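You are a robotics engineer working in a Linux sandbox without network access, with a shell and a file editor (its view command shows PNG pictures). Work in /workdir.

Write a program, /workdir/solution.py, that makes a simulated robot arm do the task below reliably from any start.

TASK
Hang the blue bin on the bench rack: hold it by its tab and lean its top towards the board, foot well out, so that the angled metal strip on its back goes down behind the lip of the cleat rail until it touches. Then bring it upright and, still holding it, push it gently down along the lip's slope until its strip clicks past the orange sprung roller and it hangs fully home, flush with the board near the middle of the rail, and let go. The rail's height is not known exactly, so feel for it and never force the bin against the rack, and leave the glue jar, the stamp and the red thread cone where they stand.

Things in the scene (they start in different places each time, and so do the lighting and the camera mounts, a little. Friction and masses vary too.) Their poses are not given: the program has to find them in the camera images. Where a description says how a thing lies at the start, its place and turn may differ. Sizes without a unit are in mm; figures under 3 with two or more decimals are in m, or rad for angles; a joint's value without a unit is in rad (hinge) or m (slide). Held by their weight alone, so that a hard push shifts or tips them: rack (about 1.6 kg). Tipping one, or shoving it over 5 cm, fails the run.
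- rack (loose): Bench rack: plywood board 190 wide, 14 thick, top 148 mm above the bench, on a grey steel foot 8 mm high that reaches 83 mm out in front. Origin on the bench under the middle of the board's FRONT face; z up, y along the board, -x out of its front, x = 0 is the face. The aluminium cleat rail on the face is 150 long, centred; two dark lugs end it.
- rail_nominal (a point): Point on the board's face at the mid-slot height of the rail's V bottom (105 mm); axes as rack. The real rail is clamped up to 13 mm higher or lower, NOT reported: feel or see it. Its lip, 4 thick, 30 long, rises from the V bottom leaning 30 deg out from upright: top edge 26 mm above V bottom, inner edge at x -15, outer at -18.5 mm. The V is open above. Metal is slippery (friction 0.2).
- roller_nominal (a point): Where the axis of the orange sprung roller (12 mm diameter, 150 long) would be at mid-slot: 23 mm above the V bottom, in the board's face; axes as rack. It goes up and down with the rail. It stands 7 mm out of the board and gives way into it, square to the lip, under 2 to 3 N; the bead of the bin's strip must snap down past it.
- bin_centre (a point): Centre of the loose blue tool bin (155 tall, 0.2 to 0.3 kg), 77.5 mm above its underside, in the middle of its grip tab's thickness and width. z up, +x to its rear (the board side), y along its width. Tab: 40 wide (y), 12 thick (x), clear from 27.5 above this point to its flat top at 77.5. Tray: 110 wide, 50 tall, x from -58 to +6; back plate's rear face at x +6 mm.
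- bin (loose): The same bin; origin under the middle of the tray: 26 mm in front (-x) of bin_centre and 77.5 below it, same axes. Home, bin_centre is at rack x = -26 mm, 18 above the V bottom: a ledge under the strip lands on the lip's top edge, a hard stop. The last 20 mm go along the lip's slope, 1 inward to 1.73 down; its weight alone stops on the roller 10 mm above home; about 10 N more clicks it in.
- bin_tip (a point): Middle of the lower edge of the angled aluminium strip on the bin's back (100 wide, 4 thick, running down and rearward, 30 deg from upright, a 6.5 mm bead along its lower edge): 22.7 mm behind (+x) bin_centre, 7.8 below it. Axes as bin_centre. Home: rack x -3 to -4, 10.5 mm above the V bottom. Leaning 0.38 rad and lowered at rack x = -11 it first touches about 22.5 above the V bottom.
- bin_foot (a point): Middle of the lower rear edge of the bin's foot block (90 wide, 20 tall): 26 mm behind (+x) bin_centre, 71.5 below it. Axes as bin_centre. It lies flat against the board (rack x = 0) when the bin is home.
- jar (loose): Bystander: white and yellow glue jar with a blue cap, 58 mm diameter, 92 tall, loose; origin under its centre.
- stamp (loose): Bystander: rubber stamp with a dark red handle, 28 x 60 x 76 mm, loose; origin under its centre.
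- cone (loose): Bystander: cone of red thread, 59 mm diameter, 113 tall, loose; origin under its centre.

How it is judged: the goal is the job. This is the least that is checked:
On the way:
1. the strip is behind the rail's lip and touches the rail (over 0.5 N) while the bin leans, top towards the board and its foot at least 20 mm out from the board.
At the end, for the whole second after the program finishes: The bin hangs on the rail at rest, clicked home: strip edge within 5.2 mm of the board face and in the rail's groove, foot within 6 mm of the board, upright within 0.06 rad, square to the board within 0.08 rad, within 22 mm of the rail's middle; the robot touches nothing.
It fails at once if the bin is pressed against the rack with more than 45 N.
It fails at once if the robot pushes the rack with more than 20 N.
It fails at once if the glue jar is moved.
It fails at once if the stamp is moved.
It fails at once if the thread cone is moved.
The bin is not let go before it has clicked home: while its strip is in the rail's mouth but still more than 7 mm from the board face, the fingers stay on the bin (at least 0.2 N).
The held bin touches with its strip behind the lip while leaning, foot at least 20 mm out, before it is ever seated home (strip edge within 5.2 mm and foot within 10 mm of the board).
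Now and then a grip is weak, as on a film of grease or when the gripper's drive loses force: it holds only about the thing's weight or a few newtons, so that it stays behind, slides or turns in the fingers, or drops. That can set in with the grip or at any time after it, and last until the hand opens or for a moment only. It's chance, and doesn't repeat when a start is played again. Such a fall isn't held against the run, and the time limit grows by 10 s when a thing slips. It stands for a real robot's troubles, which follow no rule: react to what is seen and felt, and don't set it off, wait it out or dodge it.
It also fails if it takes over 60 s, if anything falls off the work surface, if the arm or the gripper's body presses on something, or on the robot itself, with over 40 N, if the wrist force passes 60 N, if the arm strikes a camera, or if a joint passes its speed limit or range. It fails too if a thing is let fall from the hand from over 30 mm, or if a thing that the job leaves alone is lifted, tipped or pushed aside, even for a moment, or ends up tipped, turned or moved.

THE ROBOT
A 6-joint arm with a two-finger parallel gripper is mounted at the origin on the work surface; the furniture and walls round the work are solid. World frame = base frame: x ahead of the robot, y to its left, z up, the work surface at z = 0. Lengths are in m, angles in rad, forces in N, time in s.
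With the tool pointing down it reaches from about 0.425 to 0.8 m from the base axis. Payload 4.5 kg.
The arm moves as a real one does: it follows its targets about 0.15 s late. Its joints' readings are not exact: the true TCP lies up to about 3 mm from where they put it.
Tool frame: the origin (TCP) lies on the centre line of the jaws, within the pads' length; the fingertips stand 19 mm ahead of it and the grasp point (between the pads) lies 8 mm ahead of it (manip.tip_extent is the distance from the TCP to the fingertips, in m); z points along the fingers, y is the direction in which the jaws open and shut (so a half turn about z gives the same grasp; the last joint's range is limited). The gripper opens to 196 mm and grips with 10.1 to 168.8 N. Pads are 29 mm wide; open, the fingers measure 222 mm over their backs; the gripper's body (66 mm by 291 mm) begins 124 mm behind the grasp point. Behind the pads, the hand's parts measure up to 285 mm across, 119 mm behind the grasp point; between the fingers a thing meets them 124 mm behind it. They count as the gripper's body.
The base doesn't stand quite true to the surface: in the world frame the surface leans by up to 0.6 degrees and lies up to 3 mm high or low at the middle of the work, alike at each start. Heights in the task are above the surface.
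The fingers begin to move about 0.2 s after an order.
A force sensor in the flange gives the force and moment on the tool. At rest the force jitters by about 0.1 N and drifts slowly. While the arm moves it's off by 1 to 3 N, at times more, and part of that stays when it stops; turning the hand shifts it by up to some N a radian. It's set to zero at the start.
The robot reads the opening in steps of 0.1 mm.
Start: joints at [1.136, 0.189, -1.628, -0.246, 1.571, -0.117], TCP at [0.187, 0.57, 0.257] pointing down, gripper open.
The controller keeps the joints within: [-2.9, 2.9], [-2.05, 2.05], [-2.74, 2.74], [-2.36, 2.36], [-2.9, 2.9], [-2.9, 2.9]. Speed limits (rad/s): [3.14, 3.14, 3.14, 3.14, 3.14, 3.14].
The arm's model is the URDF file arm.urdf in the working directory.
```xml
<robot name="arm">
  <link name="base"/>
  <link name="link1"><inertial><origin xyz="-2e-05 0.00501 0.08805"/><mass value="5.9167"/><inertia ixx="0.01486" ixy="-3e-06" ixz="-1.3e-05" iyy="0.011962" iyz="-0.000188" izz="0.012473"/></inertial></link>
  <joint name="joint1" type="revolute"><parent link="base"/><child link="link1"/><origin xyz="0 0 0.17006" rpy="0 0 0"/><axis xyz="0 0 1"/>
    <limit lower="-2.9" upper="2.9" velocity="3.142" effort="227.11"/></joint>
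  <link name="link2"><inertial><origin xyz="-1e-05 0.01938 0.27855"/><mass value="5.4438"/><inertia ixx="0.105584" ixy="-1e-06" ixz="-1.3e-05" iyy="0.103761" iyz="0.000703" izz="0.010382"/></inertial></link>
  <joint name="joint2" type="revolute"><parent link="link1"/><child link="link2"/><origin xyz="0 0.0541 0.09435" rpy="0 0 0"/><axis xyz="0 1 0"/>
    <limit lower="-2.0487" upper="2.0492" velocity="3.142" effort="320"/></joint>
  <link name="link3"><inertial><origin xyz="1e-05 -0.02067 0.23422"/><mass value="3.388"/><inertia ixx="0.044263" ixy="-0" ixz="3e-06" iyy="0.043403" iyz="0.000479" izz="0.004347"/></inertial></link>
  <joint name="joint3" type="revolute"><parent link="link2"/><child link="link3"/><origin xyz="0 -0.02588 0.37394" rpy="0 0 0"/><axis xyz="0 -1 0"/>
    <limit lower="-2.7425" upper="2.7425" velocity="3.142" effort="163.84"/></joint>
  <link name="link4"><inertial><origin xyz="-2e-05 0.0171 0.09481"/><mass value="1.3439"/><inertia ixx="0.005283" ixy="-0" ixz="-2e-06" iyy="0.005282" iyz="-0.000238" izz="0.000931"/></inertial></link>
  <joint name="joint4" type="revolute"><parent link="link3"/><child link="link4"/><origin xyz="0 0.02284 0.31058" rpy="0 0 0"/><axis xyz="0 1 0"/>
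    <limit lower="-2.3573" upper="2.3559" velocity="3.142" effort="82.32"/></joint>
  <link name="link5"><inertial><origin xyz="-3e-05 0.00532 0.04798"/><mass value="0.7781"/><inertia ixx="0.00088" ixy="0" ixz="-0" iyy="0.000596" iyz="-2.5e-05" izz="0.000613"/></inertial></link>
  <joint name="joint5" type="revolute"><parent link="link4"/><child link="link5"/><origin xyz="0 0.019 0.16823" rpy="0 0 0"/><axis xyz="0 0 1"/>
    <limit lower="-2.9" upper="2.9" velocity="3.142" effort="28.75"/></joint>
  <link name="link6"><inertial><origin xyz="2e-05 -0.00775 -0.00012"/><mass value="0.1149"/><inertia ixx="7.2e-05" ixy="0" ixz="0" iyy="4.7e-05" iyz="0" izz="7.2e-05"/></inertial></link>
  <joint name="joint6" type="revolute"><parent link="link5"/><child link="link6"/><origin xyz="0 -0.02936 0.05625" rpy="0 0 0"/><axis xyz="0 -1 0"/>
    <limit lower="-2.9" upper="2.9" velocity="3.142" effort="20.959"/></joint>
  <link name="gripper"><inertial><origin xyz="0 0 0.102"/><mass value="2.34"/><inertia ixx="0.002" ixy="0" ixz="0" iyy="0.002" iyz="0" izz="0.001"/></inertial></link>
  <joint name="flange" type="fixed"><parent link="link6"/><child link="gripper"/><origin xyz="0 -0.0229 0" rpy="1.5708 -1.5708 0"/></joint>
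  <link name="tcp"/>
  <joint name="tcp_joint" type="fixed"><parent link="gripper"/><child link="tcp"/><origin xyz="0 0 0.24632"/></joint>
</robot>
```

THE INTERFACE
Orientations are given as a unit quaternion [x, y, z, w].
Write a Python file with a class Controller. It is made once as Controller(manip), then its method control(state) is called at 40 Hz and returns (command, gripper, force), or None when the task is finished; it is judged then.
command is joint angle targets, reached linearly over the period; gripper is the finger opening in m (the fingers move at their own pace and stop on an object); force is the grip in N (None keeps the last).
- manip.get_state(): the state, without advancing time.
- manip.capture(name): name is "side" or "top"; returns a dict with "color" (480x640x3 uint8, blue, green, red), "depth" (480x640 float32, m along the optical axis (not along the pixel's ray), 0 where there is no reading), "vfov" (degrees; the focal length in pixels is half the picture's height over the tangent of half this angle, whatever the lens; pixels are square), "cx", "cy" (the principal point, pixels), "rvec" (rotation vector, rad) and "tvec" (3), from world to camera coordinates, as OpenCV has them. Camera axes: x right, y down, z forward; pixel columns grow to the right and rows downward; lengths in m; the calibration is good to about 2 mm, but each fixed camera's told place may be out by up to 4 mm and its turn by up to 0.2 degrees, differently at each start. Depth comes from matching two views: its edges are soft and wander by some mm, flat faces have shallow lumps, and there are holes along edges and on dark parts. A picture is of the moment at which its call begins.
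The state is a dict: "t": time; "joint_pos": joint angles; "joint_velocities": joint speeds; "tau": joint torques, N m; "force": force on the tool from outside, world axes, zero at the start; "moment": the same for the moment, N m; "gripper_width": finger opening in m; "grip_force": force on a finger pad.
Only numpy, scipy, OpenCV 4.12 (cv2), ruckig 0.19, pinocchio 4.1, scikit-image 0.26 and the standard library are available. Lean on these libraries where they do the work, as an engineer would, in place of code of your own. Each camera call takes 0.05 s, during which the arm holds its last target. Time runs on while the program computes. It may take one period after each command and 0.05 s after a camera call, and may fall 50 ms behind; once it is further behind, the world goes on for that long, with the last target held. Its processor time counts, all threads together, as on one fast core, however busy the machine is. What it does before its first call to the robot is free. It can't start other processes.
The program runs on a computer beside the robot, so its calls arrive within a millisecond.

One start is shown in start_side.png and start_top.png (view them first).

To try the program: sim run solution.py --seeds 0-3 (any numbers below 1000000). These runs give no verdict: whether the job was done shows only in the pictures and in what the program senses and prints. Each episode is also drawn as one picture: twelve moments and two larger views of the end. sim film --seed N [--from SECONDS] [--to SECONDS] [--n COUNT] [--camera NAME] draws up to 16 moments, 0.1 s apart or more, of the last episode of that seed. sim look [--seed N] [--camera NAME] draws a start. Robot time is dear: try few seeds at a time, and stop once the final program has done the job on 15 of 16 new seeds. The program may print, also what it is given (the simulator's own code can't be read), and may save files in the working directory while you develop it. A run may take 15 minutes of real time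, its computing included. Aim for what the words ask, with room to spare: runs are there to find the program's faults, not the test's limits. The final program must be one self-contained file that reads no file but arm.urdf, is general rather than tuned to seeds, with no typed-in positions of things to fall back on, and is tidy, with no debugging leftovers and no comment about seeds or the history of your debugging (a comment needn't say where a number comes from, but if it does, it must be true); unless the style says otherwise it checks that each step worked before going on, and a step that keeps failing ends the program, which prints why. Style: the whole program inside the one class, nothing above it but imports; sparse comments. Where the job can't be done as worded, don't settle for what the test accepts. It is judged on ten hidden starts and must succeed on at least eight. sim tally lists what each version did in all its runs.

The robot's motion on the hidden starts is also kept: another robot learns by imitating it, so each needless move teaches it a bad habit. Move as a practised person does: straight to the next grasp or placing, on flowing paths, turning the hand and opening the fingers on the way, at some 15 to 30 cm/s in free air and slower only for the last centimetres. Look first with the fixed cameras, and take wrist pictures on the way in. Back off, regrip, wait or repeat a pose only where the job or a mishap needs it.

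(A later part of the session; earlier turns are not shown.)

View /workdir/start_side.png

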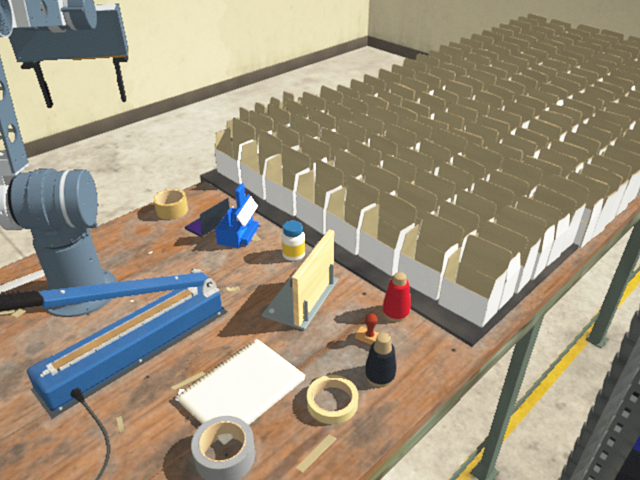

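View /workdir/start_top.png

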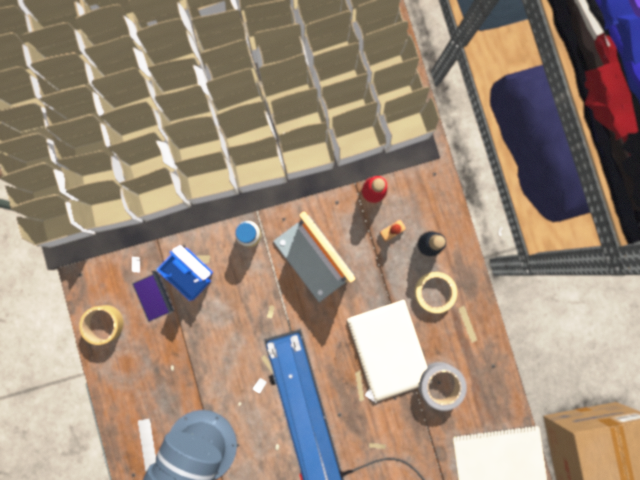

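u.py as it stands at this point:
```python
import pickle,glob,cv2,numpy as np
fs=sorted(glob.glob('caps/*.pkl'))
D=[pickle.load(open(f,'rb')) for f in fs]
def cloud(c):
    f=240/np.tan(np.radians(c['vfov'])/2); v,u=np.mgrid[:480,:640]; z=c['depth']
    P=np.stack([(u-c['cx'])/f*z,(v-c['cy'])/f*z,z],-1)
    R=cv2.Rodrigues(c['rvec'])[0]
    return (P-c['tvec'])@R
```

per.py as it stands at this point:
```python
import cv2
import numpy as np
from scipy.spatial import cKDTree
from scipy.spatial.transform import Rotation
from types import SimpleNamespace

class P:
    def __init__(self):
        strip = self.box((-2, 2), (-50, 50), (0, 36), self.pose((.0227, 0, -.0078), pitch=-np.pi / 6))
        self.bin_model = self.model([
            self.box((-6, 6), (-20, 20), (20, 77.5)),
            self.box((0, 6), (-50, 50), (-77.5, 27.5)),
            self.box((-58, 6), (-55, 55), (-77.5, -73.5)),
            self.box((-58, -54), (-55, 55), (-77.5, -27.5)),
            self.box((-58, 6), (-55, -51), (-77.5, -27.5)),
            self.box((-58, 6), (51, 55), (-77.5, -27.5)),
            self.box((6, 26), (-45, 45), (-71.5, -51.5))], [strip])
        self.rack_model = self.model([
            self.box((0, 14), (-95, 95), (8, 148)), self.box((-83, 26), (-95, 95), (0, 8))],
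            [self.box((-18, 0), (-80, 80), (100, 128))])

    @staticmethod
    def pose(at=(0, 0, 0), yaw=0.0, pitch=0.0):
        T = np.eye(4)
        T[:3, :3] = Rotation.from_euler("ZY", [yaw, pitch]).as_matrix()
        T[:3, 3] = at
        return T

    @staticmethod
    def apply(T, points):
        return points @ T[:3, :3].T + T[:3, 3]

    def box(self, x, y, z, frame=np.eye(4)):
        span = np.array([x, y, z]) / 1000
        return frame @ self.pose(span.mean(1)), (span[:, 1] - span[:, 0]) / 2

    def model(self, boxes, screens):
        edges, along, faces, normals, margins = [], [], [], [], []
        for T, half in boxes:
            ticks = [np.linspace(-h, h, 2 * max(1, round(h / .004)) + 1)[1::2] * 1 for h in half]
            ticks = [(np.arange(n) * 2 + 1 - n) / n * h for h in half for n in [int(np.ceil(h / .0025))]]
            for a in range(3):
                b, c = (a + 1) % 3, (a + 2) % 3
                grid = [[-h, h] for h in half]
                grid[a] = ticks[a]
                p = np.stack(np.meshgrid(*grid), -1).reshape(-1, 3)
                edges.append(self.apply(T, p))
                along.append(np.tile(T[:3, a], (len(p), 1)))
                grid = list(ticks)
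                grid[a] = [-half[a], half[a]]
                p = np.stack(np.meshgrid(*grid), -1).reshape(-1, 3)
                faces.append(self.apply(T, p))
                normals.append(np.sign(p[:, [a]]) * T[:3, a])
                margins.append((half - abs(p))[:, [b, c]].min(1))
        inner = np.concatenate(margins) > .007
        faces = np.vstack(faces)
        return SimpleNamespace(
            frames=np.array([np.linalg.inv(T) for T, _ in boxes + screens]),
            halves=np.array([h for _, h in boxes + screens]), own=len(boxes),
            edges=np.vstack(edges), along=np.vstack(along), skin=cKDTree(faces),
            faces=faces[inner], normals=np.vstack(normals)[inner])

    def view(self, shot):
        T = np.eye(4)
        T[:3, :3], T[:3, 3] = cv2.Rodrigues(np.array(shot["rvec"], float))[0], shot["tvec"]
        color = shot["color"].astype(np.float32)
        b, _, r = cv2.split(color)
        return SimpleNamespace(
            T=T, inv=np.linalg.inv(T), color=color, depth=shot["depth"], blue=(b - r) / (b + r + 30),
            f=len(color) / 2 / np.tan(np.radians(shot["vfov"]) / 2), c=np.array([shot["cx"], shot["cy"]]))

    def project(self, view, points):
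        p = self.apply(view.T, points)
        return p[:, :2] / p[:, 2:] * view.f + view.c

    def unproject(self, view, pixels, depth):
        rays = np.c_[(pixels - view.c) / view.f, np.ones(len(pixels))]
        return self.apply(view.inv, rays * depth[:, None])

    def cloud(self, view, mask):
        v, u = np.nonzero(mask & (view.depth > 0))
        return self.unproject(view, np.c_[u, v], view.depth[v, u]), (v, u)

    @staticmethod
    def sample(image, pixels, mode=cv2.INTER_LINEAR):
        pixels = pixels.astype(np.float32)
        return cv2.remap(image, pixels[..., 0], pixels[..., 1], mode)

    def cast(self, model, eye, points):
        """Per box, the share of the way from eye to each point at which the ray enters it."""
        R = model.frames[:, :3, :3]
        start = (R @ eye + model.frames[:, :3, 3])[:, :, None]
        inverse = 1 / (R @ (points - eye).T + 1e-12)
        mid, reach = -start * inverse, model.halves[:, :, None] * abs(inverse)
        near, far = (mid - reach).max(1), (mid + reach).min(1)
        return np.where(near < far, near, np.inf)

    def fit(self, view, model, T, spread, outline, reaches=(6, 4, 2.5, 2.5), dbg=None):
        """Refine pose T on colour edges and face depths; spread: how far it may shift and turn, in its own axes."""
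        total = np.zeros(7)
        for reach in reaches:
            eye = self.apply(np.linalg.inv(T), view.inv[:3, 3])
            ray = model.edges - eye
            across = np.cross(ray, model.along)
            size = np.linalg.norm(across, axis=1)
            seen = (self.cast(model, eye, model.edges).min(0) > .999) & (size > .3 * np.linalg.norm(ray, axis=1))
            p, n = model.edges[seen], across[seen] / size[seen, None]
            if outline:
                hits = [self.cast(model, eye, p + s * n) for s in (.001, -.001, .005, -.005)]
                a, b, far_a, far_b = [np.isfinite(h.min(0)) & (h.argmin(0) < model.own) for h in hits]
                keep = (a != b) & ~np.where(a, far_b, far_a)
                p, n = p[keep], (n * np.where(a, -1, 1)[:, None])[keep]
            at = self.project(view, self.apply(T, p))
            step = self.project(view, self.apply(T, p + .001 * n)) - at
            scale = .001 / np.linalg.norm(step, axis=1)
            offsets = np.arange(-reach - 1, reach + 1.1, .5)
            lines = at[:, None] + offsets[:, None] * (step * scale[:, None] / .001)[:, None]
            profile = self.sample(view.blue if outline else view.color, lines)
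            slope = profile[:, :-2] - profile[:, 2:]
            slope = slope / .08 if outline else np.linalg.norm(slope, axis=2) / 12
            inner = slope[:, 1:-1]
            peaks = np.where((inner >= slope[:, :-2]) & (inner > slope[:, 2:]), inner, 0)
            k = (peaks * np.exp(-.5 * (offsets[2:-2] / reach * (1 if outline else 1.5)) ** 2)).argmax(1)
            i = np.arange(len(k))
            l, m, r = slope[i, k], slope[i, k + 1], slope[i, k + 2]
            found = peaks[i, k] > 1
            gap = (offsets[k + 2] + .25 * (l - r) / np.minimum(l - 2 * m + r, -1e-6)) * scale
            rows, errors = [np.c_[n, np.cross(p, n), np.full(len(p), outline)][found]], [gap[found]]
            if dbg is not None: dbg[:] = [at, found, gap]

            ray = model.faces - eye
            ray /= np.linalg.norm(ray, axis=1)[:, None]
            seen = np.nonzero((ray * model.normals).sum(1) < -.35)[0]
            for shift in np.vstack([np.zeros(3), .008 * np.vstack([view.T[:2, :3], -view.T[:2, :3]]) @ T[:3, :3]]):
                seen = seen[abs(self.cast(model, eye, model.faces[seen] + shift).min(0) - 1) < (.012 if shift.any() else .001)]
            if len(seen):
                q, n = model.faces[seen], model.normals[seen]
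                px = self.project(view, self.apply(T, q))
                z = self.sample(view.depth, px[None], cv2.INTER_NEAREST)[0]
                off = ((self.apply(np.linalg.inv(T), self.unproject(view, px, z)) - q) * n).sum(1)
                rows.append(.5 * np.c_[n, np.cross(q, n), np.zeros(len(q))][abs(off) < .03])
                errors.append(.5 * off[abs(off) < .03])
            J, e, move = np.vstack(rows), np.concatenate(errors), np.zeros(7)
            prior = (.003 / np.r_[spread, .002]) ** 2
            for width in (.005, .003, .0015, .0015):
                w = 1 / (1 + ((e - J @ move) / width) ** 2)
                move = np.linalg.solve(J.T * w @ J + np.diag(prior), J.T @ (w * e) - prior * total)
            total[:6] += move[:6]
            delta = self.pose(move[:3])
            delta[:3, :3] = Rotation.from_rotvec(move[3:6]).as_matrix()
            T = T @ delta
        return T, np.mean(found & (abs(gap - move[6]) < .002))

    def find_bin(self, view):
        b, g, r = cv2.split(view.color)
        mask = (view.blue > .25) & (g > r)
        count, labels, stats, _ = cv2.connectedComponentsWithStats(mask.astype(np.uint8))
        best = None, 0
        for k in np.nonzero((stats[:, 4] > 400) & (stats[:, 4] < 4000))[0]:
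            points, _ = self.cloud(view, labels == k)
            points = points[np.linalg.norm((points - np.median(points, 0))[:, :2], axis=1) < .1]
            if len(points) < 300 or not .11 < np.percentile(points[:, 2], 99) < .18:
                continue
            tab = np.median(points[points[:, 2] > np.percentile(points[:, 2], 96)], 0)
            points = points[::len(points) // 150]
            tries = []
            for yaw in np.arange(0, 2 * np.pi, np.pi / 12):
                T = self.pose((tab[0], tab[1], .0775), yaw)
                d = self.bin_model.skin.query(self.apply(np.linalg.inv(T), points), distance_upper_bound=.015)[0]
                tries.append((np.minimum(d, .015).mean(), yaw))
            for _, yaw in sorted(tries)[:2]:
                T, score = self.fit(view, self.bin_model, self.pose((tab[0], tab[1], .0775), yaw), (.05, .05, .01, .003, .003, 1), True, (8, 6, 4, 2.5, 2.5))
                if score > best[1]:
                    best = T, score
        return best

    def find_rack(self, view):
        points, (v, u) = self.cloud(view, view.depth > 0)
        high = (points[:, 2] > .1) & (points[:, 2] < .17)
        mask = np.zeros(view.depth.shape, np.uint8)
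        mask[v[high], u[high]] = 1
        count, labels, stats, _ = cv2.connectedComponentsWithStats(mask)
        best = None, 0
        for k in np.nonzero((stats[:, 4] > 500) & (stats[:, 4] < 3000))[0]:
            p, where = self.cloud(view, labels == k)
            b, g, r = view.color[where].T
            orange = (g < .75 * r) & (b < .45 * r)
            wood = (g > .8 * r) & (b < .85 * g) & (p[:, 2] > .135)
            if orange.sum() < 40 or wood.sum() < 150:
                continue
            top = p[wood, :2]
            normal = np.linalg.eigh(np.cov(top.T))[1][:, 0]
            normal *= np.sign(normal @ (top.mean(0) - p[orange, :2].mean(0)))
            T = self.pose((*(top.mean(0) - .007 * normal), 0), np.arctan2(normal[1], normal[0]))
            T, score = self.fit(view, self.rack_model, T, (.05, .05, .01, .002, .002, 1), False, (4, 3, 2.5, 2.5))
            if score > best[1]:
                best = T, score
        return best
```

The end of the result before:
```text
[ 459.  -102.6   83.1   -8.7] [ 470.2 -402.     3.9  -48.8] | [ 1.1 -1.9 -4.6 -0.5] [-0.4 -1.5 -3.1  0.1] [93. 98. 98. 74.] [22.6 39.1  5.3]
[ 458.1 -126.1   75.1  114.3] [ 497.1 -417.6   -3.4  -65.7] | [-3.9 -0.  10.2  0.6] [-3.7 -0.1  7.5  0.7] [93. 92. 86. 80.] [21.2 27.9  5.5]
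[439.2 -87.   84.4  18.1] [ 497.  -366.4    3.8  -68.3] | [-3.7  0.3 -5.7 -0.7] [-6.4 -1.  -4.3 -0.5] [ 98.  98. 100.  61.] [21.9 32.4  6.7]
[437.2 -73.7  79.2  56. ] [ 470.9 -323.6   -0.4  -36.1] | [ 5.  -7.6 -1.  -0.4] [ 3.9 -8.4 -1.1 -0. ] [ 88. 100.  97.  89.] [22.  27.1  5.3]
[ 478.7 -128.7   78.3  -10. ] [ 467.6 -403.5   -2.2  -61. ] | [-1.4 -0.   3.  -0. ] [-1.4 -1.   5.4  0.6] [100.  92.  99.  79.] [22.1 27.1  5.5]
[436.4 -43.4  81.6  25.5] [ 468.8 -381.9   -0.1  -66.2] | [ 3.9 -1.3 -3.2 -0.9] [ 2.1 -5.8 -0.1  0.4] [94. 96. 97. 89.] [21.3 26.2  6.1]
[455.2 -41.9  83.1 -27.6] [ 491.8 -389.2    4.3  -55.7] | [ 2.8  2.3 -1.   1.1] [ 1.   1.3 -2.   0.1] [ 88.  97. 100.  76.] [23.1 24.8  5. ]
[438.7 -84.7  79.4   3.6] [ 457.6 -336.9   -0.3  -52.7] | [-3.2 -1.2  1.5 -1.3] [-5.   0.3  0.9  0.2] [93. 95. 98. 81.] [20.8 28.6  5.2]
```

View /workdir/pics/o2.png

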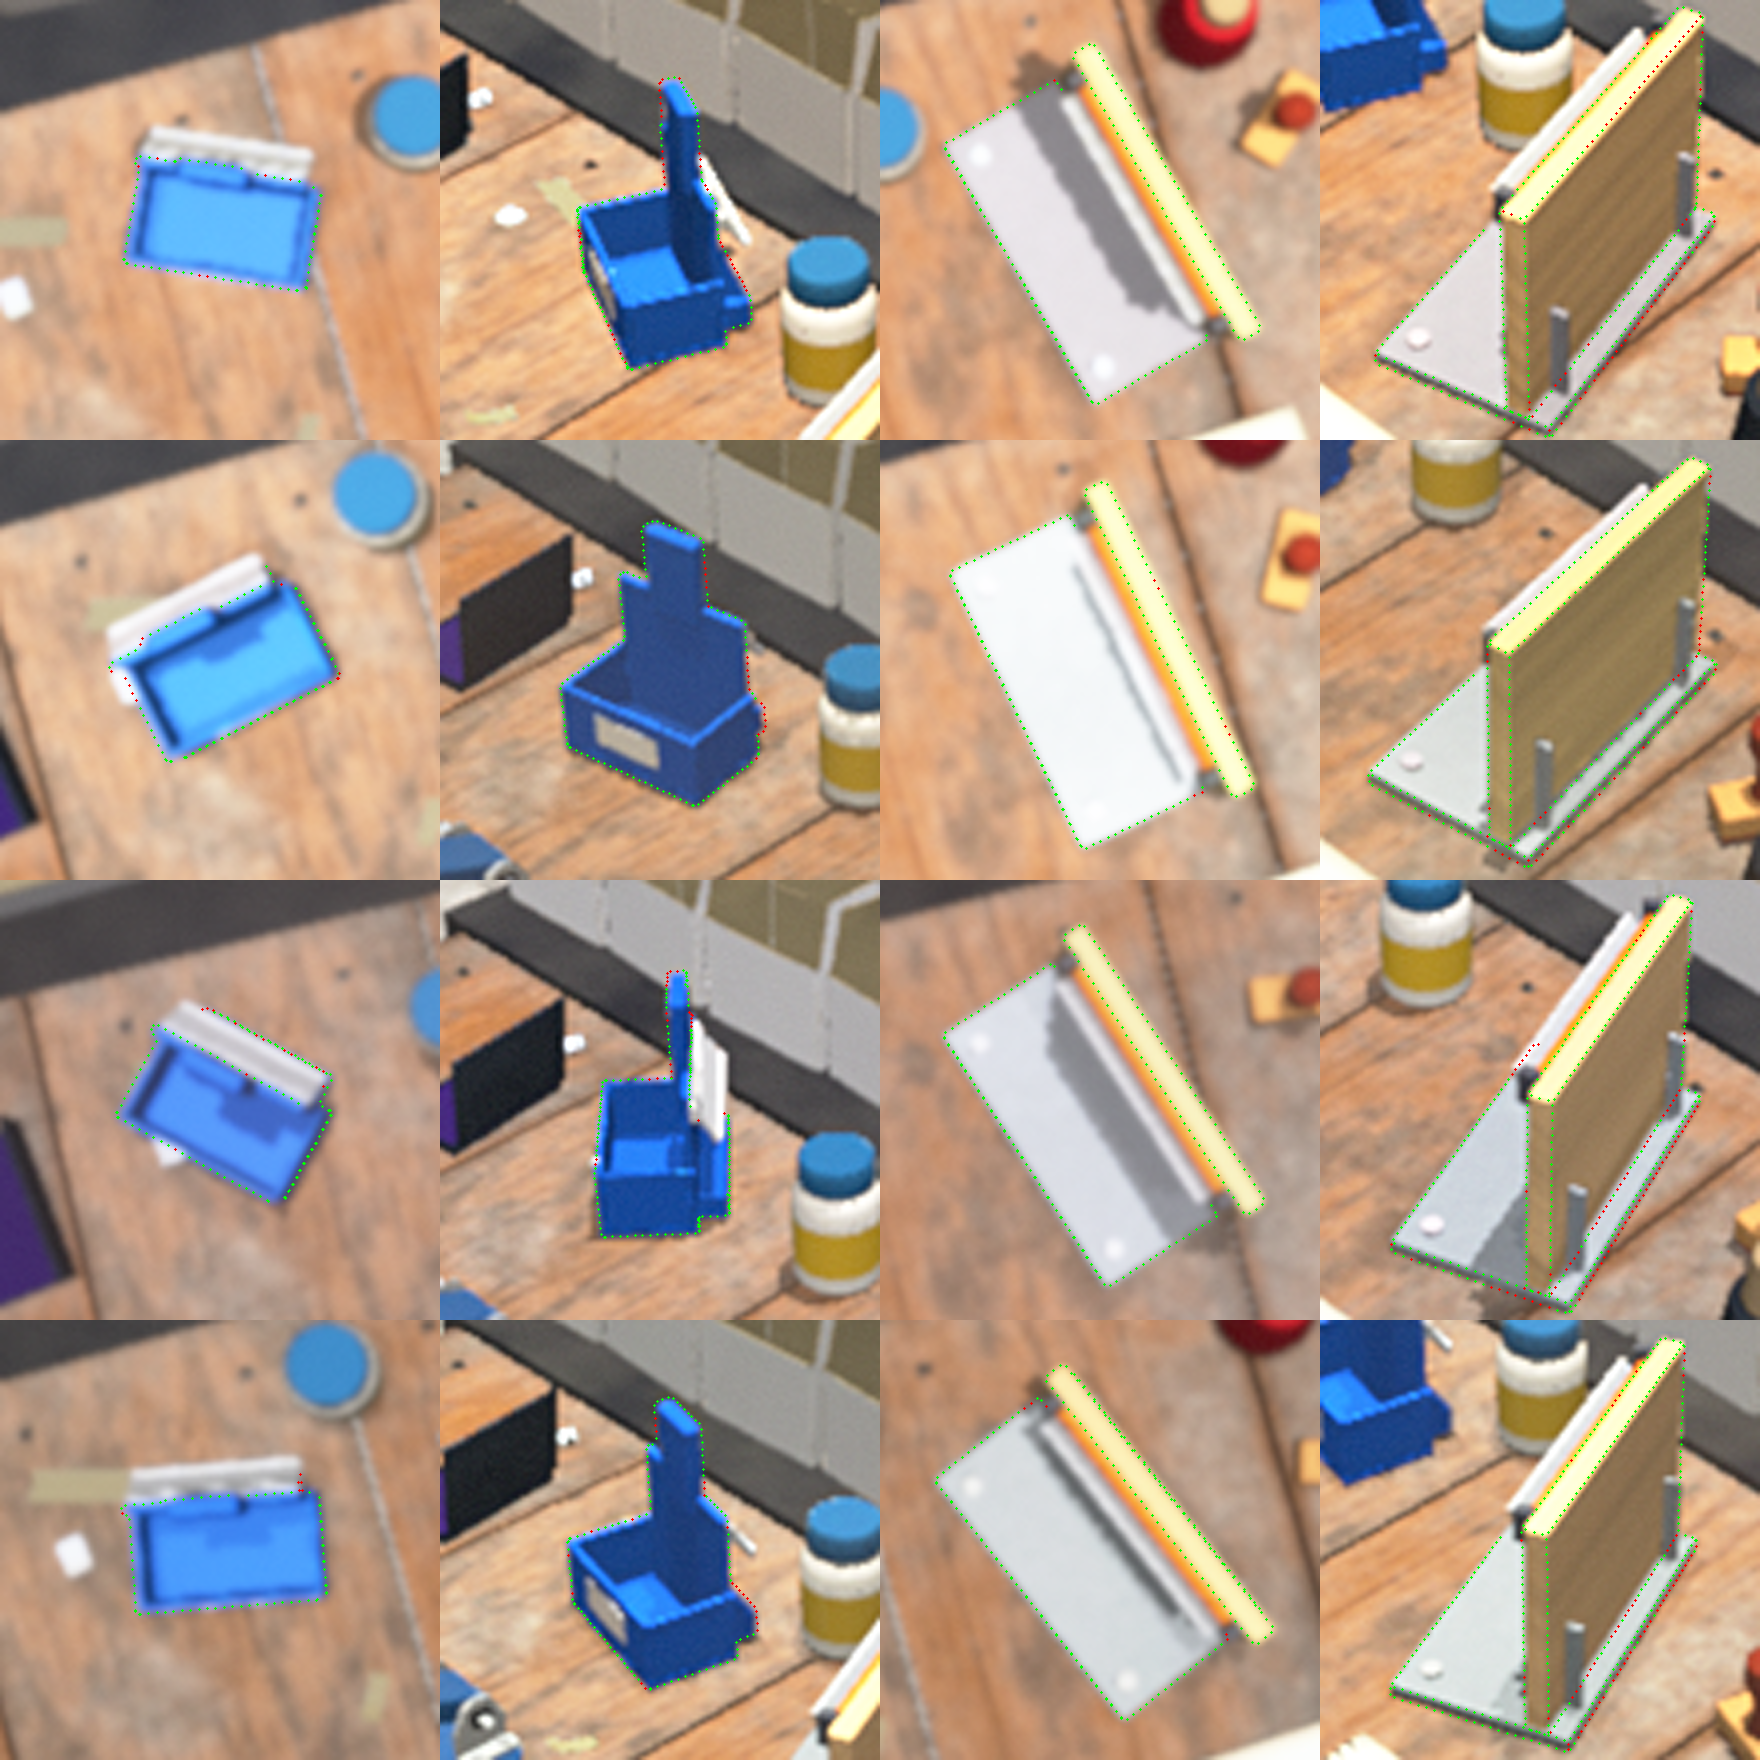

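```bash
cd /workdir; cat > t3.py <<'E'
from u import D
from per import *
p=P(); np.set_printoptions(precision=1,suppress=True,linewidth=200)
for d in D:
    t,sd=p.view(d['top']),p.view(d['side']); R,_=p.find_rack(t); out=[]
    for v in (t,sd):
        q,_=p.cloud(v,v.depth>0); q=q[(abs(q[:,2])<.015)&(np.linalg.norm(q[:,:2]-[.4,-.2],axis=1)<.35)]
        A=np.c_[q[:,:2]-[.47,-.2],np.ones(len(q))]; k=np.ones(len(q),bool)
        for w in(.008,.005,.004,.004): c=np.linalg.lstsq(A[k],q[k,2],rcond=None)[0]; k=abs(A@c-q[:,2])<w
        out+=list(c*1000)
    q,_=p.cloud(t,t.depth>0); q=p.apply(np.linalg.inv(R),q); q=q[(abs(q[:,1])<.06)&(q[:,2]>.09)]
    prof=np.array([np.median(q[abs(q[:,0]-x)<.002,2]) for x in np.arange(-.018,.012,.004)])*1000
    # side: score by rear extent
    R2,_=p.fit(sd,p.rack_model,R,(.02,.02,.02,.001,.001,.01),False,(6,4,3,2.5,2.5)); sc=[]
    for xr in (20,22,24,26,28,30):
        m=p.model([p.box((0, 14), (-95, 95), (8, 148)), p.box((-83, xr), (-95, 95), (0, 8))],[p.box((-18, 0), (-80, 80), (100, 128))])
        sc.append(p.fit(sd,m,R2,(.02,.02,.02,.001,.001,.01),False,(3,2.5,2.5))[1]*100)
    print(np.array(out),prof,np.array(sc))
import pinocchio as pin
m=pin.buildModelFromUrdf('arm.urdf'); dd=m.createData(); pin.framesForwardKinematics(m,dd,np.array([1.136, 0.189, -1.628, -0.246, 1.571, -0.117])); print(dd.oMf[m.getFrameId('tcp')])
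pin.framesForwardKinematics(m,dd,np.array([1.136, 0.189, -1.628, -0.246, 1.571, 0.117])); print(dd.oMf[m.getFrameId('tcp')])
E
python3 t3.py
```

```text
[ 0.6  5.6  4.7 -4.6  1.2  0.1] [106.3 109.3 113.6 118.3 127.9 140.  143.3 137.4] [73.9 71.3 81.  74.6 71.4 70.1]
[ 7.9  5.3  0.7 -0.1 12.2  6.3] [  nan 117.3 125.1 131.3 138.8 144.9 144.1 137.4] [68.8 68.9 75.3 81.2 80.3 76.1]
[-2.8  6.8  4.4 -7.5  7.8 -0.1] [122.9 126.5 131.9 137.7 143.1 145.2 144.9 137.4] [61.9 65.4 70.4 70.5 69.  67. ]
[ 0.9  6.8  0.8 -5.8  6.7 -0.3] [109.1 115.8 119.1 122.9 130.8 139.5 144.6 141.2] [76.8 76.3 78.1 88.7 87.6 75.1]
[ 6.8  4.5  1.4 -4.   7.8  3.4] [  nan 127.  132.9 138.1 143.5 146.  145.9 139.4] [72.1 75.  79.1 78.  80.3 72.3]
[-1.4  6.1  2.3 -3.5  8.6 -0.3] [  nan 113.7 125.1 129.2 136.5 143.9 145.4 138. ] [81.8 82.7 82.8 89.6 89.1 78.8]
[-2.6  6.1  5.3 -3.4  6.1  2.8] [127.  133.6 137.9 142.8 146.4 146.  139.6 121.6] [73.6 76.1 82.4 76.7 79.8 69. ]
[ 4.   6.9  1.  -8.1  7.6  2. ] [115.9 128.1 135.  139.7 143.6 145.7 144.6 134. ] [78.4 78.5 86.  83.  82.2 68.4]
  R =
    0.312477     0.949925 -0.000274004
    0.949925    -0.312478 -9.77824e-05
-0.000178506 -0.000229729           -1
  p = 0.187406 0.569981  0.25737

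  R =
    0.524221     0.851582 -0.000273643
    0.851582    -0.524221 -9.70046e-05
-0.000226057 -0.000182178           -1
  p = 0.187406 0.569981  0.25737

numpy/_core/fromnumeric.py:3860: RuntimeWarning: Mean of empty slice.
  return _methods._mean(a, axis=axis, dtype=dtype,
numpy/_core/_methods.py:144: RuntimeWarning: invalid value encountered in scalar divide
  ret = ret.dtype.type(ret / rcount)
```

```bash
cd /workdir; python3 - <<'E'
per=open('per.py').read()
vis=per[per.index("    def box(self"):]
vis=vis.replace("            ticks = [np.linspace(-h, h, 2 * max(1, round(h / .004)) + 1)[1::2] * 1 for h in half]\n","")
vis=vis.replace("ticks = [(np.arange(n) * 2 + 1 - n) / n * h for h in half for n in [int(np.ceil(h / .0025))]]","ticks = [np.linspace(-h, h, 2 * int(np.ceil(h / .0025)) + 1)[1::2] for h in half]")
vis=vis.replace(", dbg=None","").replace("            if dbg is not None: dbg[:] = [at, found, gap]\n","")
vis=vis.replace("    def view(self, shot):\n","    def look(self, camera):\n        shot = self.manip.capture(camera)\n")
vis=vis.replace("count, labels, stats","_, labels, stats")
head='''from types import SimpleNamespace

import cv2
import numpy as np
import pinocchio as pin
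from scipy.interpolate import BSpline
from scipy.ndimage import gaussian_filter1d
from scipy.spatial import cKDTree
from scipy.spatial.transform import Rotation


class Controller:
    """Hangs the bin on the cleat rail. Moves are planned for the strip's edge: (x, y, z, yaw, lean, roll)."""

    DT = .025
    TIP = np.array([.0227, 0, -.0078])
    BEAD = np.array([-.0005, 0, .0034])
    FINGERTIP = .037
    OPEN, GRIP = .046, 80.0
    LEAN = .39
    MOUTH = -.0098

    class Failed(Exception):
        pass

    class Slipped(Exception):
        pass

    def __init__(self, manip):
        self.manip = manip
        self.arm = pin.buildModelFromUrdf("arm.urdf")
        self.data = self.arm.createData()
        self.tcp = self.arm.getFrameId("tcp")
        self.limits = np.array([2.9, 2.05, 2.74, 2.36, 2.9, 2.9]) - .02
        plastic = [
            self.box((-6, 6), (-20, 20), (20, 77.5)),
            self.box((0, 6), (-50, 50), (-77.5, 27.5)),
            self.box((-58, 6), (-55, 55), (-77.5, -73.5)),
            self.box((-58, -54), (-55, 55), (-77.5, -27.5)),
            self.box((-58, 6), (-55, -51), (-77.5, -27.5)),
            self.box((-58, 6), (51, 55), (-77.5, -27.5)),
            self.box((6, 26), (-45, 45), (-71.5, -51.5))]
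        strip = self.box((-2, 2), (-50, 50), (0, 36), self.pose(self.TIP, pitch=-np.pi / 6))
        fingers = self.box((-20, 20), (-22, 22), (33, 160))
        self.bin_model = self.model(plastic, [strip])
        self.held_model = self.model(plastic, [strip, fingers])
        self.rack_model = self.model(
            [self.box((0, 14), (-95, 95), (8, 148)), self.box((-83, 26), (-95, 95), (0, 8))],
            [self.box((-18, 0), (-80, 80), (100, 128))])
        self.job = self.run()
        self.q = None
        self.opening = self.OPEN
        self.holding = False

    def control(self, state):
        self.state = state
        if self.q is None:
            self.q = np.array(state["joint_pos"])
        try:
            next(self.job)
        except StopIteration:
            return None
        except self.Failed as why:
            print("Stopped:", why)
            return None
        return self.q, self.opening, self.GRIP

    # Geometry

    @staticmethod
    def pose(at=(0, 0, 0), yaw=0.0, pitch=0.0, roll=0.0):
        T = np.eye(4)
        T[:3, :3] = pin.rpy.rpyToMatrix(float(roll), float(pitch), float(yaw))
        T[:3, 3] = at
        return T

    @staticmethod
    def coords(T, near_yaw=0.0):
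        roll, pitch, yaw = pin.rpy.matrixToRpy(T[:3, :3].copy())
        return np.r_[T[:3, 3], near_yaw + (yaw - near_yaw + np.pi) % (2 * np.pi) - np.pi, pitch, roll]

    @staticmethod
    def apply(T, points):
        return points @ T[:3, :3].T + T[:3, 3]

    # Vision

'''
open('vis.txt','w').write(head+vis)
E
cat > mot.txt <<'E'

    def survey(self):
        for _ in range(3):
            top, side = self.look("top"), self.look("side")
            (bin_top, a), (bin_side, b), (rack, c) = self.find_bin(top), self.find_bin(side), self.find_rack(top)
            if min(a, b, c) > .6 and np.linalg.norm(bin_top[:3, 3] - bin_side[:3, 3]) < .025:
                break
        else:
            raise self.Failed("cannot find the bin and the rack")
        guess = self.pose(bin_side[:3, 3] - bin_top[:3, 3]) @ rack
        self.rack_seen, _ = self.fit(side, self.rack_model, guess, (.02, .02, .02, .001, .001, .001), False, (4, 3, 2.5, 2.5))
        # skew: where the side camera sees things, less where the arm finds them.
        self.skew = (bin_side - bin_top + self.rack_seen - rack)[:3, 3] / 4
        self.rack_yaw = self.coords(rack)[3]
        points, _ = self.cloud(top, top.depth > 0)
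        local = self.apply(np.linalg.inv(rack), points)
        rail = (abs(local[:, 0] + .009) < .005) & (abs(local[:, 1]) < .06) & (local[:, 2] > .09)
        self.rail = np.clip(np.median(local[rail, 2]) - .023, .092, .118) if rail.sum() > 30 else .118
        own = np.all(abs(self.apply(np.linalg.inv(bin_top), points)[:, :2] - (-.016, 0)) < (.052, .065), axis=1)
        self.clutter = points[(points[:, 2] > .04) & (points[:, 2] < .2) & (local[:, 0] < -.035) & ~own][::6, :2]
        centre = (bin_top[:3, 3] + bin_side[:3, 3] - self.skew + self.skew) / 2
        return self.coords(self.pose(centre, self.coords(bin_top)[3]) @ self.pose(self.TIP))

    def sight(self):
        """Find the held bin in the side picture; returns the strip's pose as seen, and as the joints have it."""
        felt = self.tip(self.manip.get_state()["joint_pos"])
        view = self.look("side")
        guess = self.pose(self.skew) @ felt @ self.pose(-self.TIP)
        best = None, 0
        for drop, roll in ((0, 0), (.012, 0), (.025, 0), (.012, .2), (.012, -.2)):
            T, score = self.fit(view, self.held_model, guess @ self.pose((0, 0, -drop), roll=roll),
                                (.02, .02, .02, .1, .002, .002), True, (5, 4, 2.5, 2.5))
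            if score > best[1]:
                best = T, score
            if score > .75:
                break
        if best[1] < .55:
            raise self.Slipped("the bin is not where the hand should have it")
        return best[0] @ self.pose(self.TIP), felt, view

    def register(self):
        """The pads fix the bin's x, yaw and lean, so an x error is the camera's and the rest is slip."""
        seen, felt, _ = self.sight()
        _, y, z, _, _, roll = self.coords(np.linalg.inv(self.pose(self.skew) @ felt) @ seen)
        slip = self.pose((0, y, z), roll=roll)
        self.hold = np.linalg.inv(slip) @ self.hold
        self.skew = seen[:3, 3] - (felt @ slip)[:3, 3]
        self.at = self.coords(self.tip(self.q), self.at[3])

    # Motion

    def rack(self):
        return self.pose(self.rack_seen[:3, 3] - self.skew, self.rack_yaw)

    def on_rack(self, x, z, lean):
        return np.r_[self.apply(self.rack(), np.array([x, 0, z])), self.rack_yaw, lean, 0]

    def tip(self, q):
        pin.framesForwardKinematics(self.arm, self.data, np.array(q))
        return self.data.oMf[self.tcp].homogeneous @ np.linalg.inv(self.hold)

    def tip_on_rack(self):
        return self.apply(np.linalg.inv(self.rack()), self.tip(self.state["joint_pos"])[:3, 3])

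    def aim(self, at):
        goal = pin.SE3(self.pose(at[:3], *at[3:]) @ self.hold)
        q = self.q.copy()
        for _ in range(4):
            pin.framesForwardKinematics(self.arm, self.data, q)
            error = pin.log6(self.data.oMf[self.tcp].actInv(goal)).vector
            J = pin.computeFrameJacobian(self.arm, self.data, q, self.tcp)
            q = q + np.linalg.solve(J.T @ J + 1e-6 * np.eye(6), J.T @ error)
        if np.any(abs(q) > self.limits) or abs(q - self.q).max() > 2.8 * self.DT:
            raise self.Failed("the move is out of the arm's reach")
        self.q, self.at = q, np.array(at)

    def step(self, at):
        self.aim(at)
        yield
        if self.holding and self.state["gripper_width"] < .007:
            raise self.Slipped("the tab left the fingers")

    def wait(self, seconds):
        for _ in range(round(seconds / self.DT)):
            yield from self.step(self.at)

    def curve(self, corners):
        n, k = len(corners) + 1, min(2, len(corners))
        knots = np.r_[[0] * k, np.linspace(0, 1, n - k + 1), [1] * k]
        return BSpline(knots, np.array([self.at, *corners]), k)(np.linspace(0, 1, 200))

    def sweep(self, corners, speed=.28, leave=.12, arrive=.06, accel=.7):
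        """Follow a path that rounds the corners, gently over its first and last centimetres."""
        path = self.curve(corners)
        moves = np.diff(path, axis=0)
        ds = np.maximum(np.linalg.norm(moves[:, :3], axis=1), .17 * np.linalg.norm(moves[:, 3:], axis=1)) + 1e-9
        s = np.cumsum(ds) - ds / 2
        left = ds.sum() - s
        bend = np.linalg.norm(np.gradient(moves[:, :3] / ds[:, None], axis=0), axis=1) / ds
        v = np.min([np.full(len(s), speed), np.sqrt(1.2 / (bend + 1e-6)), leave + 5 * s, arrive + 4 * left], axis=0)
        v[[0, -1]] = np.minimum(v[[0, -1]], .03)
        v = np.sqrt((v ** 2 + 2 * accel * abs(s[:, None] - s)).min(1))
        t = np.r_[0, np.cumsum(ds / v)]
        ticks = np.arange(-2 * self.DT, t[-1] + 3 * self.DT, self.DT)
        samples = gaussian_filter1d(np.array([np.interp(ticks, t, c) for c in path.T]).T, 1.5, axis=0, mode="nearest")
        for at in [*samples, path[-1]]:
            yield from self.step(at)

    # The job

    def choose_grasp(self, spot):
        """Pick the half turn, and the ways round, that keep the wrist in range with least turning."""
        now = self.q[0] - self.q[5]
        bearings = [np.arctan2(p[1], p[0]) for p in (spot, self.rack_seen[:3, 3])]
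        options = []
        for side in (np.pi / 2, -np.pi / 2):
            for pick in spot[3] + 2 * np.pi * np.arange(-2, 3):
                for hang in self.rack_yaw + 2 * np.pi * np.arange(-2, 3):
                    wrist = np.array(bearings) - (pick + side, hang + side)
                    if abs(wrist).max() < 2.65:
                        options.append((abs(pick + side - now) + 2 * abs(hang - pick), side, pick, hang))
        _, side, pick, self.rack_yaw = min(options)
        self.hold = self.pose((0, 0, self.FINGERTIP + self.manip.tip_extent) - self.TIP, side, roll=np.pi)
        self.at = self.coords(self.tip(self.q), now - side)
        return np.r_[spot[:3], pick, 0, 0]

    def pick(self, spot):
        spot = self.choose_grasp(spot)
        up = np.array([0, 0, 1, 0, 0, 0])
        corners = [spot + .09 * up, spot]
        if np.linalg.norm((spot - self.at)[:2]) > .15:
            middle = (self.at + corners[0]) / 2
            middle[:2] *= max(np.hypot(*self.at[:2]), np.hypot(*spot[:2])) / np.hypot(*middle[:2])
            corners = [middle, corners[0] + .02 * up, spot + .05 * up, spot]
        yield from self.sweep(corners)
        self.opening = 0.0
        for _ in range(80):
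            yield from self.step(self.at)
            if self.state["grip_force"] > .6 * self.GRIP:
                break
        if not .009 < self.state["gripper_width"] < .016:
            raise self.Slipped("the fingers missed the tab")
        self.holding = True

    def carry(self):
        end = self.on_rack(-.04, .170, self.LEAN)
        front = self.on_rack(-.075, .185, .8 * self.LEAN)
        lifted = np.r_[self.at[:2], front[2], self.at[3:]]
        chord = (front - lifted)[:2]
        aside = np.r_[np.array([chord[1], -chord[0]]) / np.linalg.norm(chord), 0, 0, 0, 0]
        routes = []
        for bow in (0, .02, .04, .06):
            corners = [(self.at + lifted) / 2, lifted, (lifted + front) / 2 + bow * aside, front, end]
            path = self.curve(corners)[80::8]
            middles = path[:, :2] - .04 * np.c_[np.cos(path[:, 3]), np.sin(path[:, 3])]
            room = cKDTree(self.clutter).query(middles)[0].min()
            routes.append((bow + 4 * max(0, .075 - room), corners))
        yield from self.sweep(min(routes, key=lambda r: r[0])[1], speed=.25, arrive=.1)

    def load(self):
        return self.rack()[:3, :3].T @ (self.state["force"] - self.zero)

    def feel(self, down, lean=None):
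        """One period of sinking at `down` m/s while giving way across the rail, turning about the bead."""
        fx = self.load()[0]
        give = np.clip(.0008 * (fx - np.clip(fx, -.7, .7)), -.008, .008)
        at = self.at.copy()
        at[:3] += self.rack()[:3, :3] @ (np.array([give, 0, 0]) + down) * self.DT
        if lean is not None:
            at[:3] += (self.pose(at[:3], *at[3:]) - self.pose(at[:3], at[3], lean, at[5]))[:3, :3] @ self.BEAD
            at[4] = lean
        yield from self.step(at)

    def hook(self):
        self.register()
        start = self.rail + .034
        yield from self.sweep([self.on_rack(self.MOUTH, .165, self.LEAN), self.on_rack(self.MOUTH, .16, self.LEAN),
                               self.on_rack(self.MOUTH, start, self.LEAN)], speed=.08, arrive=.02)
        yield from self.wait(.15)
        self.register()
        self.zero = np.array(self.state["force"])
        vertical = np.array([0, 0, -1])
        firm = 0
        for _ in range(200):
            fz = self.load()[2]
            firm = firm + 1 if fz > 2.5 else 0
            if firm > 12:
                break
            yield from self.feel(vertical * (.008 if fz < 1 else .0008 * (4 - fz)))
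        self.touch = self.tip_on_rack()
        print('touch', self.touch * 1000, self.rail)
        for lean in self.LEAN * (1 + np.cos(np.linspace(0, np.pi, 64))) / 2:
            yield from self.feel(vertical * np.clip(.0008 * (3 - self.load()[2]), -.008, .008), lean)

    def press(self):
        slope = np.array([.5, 0, -.866])
        for _ in range(240):
            fz = self.load()[2]
            if fz > 17:
                break
            yield from self.feel(slope * np.clip(.0008 * (20 - fz), 0, .008))
        print('home', self.tip_on_rack() * 1000)
        seen, felt, view = self.sight()
        print('seen', self.apply(np.linalg.inv(self.rack_seen), seen[:3, 3]) * 1000)

    def release(self):
        self.holding, self.opening = False, .034
        for _ in range(60):
            yield from self.step(self.at)
            if self.state["gripper_width"] > .026:
                break
        yield from self.sweep([self.at + (0, 0, .075, 0, 0, 0)], speed=.2, arrive=.15)

    def run(self):
        spot = self.survey()
        yield from self.pick(spot)
        yield from self.carry()
        yield from self.hook()
        yield from self.press()
        yield from self.release()
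E
cat vis.txt mot.txt > solution.py
cat > devtail.txt <<'E'

Base = Controller
import pickle, os, time, sys
class Controller(Base):
    def __init__(s, m):
        super().__init__(m); s.log=[]; s.shots=[]; s.name='logs/%d.pkl'%(time.time()*1000); os.makedirs('logs',exist_ok=True); s.last=None
        np.set_printoptions(precision=1,suppress=True,linewidth=200); print(s.name)
    def phase(s):
        g=s.job; n=[]
        while g is not None and getattr(g,'gi_frame',None): n.append(g.gi_code.co_name); g=g.gi_yieldfrom
        return '/'.join(x for x in n[1:] if x!='step')
    def look(s,c):
        v=super().look(c); s.shots.append((s.state['t'],c,v)); return v
    def sight(s,*a):
        r=super().sight(*a); e=s.coords(np.linalg.inv(s.pose(s.skew)@r[1])@r[0]); print('  sight %.2f'%s.state['t'],e*1000,'skew',s.skew*1000,'on rack',s.apply(np.linalg.inv(s.rack_seen),r[0][:3,3])*1000); return r
    def control(s, st):
        try: r=super().control(st)
        except Exception:
            import traceback; traceback.print_exc(file=sys.stdout); r=None
        ph=s.phase()
        if hasattr(s,'hold'):
            Ri=np.linalg.inv(s.rack())
            s.log.append((st['t'],ph,s.apply(Ri,s.at[:3]),s.tip_on_rack(),Ri[:3,:3]@st['force'],Ri[:3,:3]@st['moment'],st['gripper_width'],st['grip_force'],s.at.copy(),np.array(st['joint_pos'])))
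        if ph.split('/')[0]!=s.last: s.last=ph.split('/')[0]; print('%.2f'%st['t'],s.last)
        if r is None:
            for _,_,v in s.shots: v.color=v.color.astype(np.uint8); v.blue=None
            pickle.dump((s.log,s.shots,getattr(s,'rack_seen',None)),open(s.name,'wb'))
        return r
E
cat solution.py devtail.txt > dev.py; sim run dev.py --seeds 0-1
```

```text
seed 0: ran (6.36 s, 0.08 s of it while the program computed)
  peaks (forces smoothed over 0.04 s; joint_speed as a share of its limit): {'wrist_N': 3.59, 'joint_speed': 0.28}
  printed:
    logs/1799214002866.pkl
    0.00 pick
    4.48 carry
    Traceback (most recent call last):
      File "/workdir/dev.py", line 489, in control
        try: r=super().control(st)
               ~~~~~~~~~~~~~~~^^^^
      File "/workdir/dev.py", line 60, in control
        next(self.job)
        ~~~~^^^^^^^^^^
      File "/workdir/dev.py", line 469, in run
        yield from self.carry()
      File "/workdir/dev.py", line 410, in carry
        yield from self.sweep(min(routes, key=lambda r: r[0])[1], speed=.25, arrive=.1)
      File "/workdir/dev.py", line 359, in sweep
        yield from self.step(at)
      File "/workdir/dev.py", line 333, in step
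        raise self.Slipped("the tab left the fingers")
    program.Controller.Slipped: the tab left the fingers
    5.06 
seed 1: ran (15.73 s, 0.08 s of it while the program computed)
  peaks (forces smoothed over 0.04 s; joint_speed as a share of its limit): {'wrist_N': 23.08, 'joint_speed': 0.37}
  printed:
    logs/1799214002866.pkl
    0.00 pick
    4.53 carry
      sight 6.68 [-1.3 -1.6 -0.7 -0.4 -0.1 21.8] skew [ 2.2 -4.  -0.5] on rack [-46.   -0.7 170.9]
    6.68 hook
      sight 8.08 [-0.6 -1.   0.3 -0.2  0.1 46.4] skew [ 1.2 -3.3  0. ] on rack [-10.5  -0.9 132.1]
    touch [-10.6  -1.  122.9] 0.0973109757635355
    11.38 press
    home [ -1.9  -1.1 111.4]
      sight 13.31 [ -1.1   4.1  -1.3  -0.4   0.2 -90.3] skew [ 0.7 -2.9  0.2] on rack [ -3.2   3.1 110.2]
    seen [ -3.2   3.1 110.2]
    13.31 release
    14.43 
seed 0 drawn, picture: /workdir/pics/film_10_0.png
seed 1 drawn, picture: /workdir/pics/film_10_1.png
2 run
```

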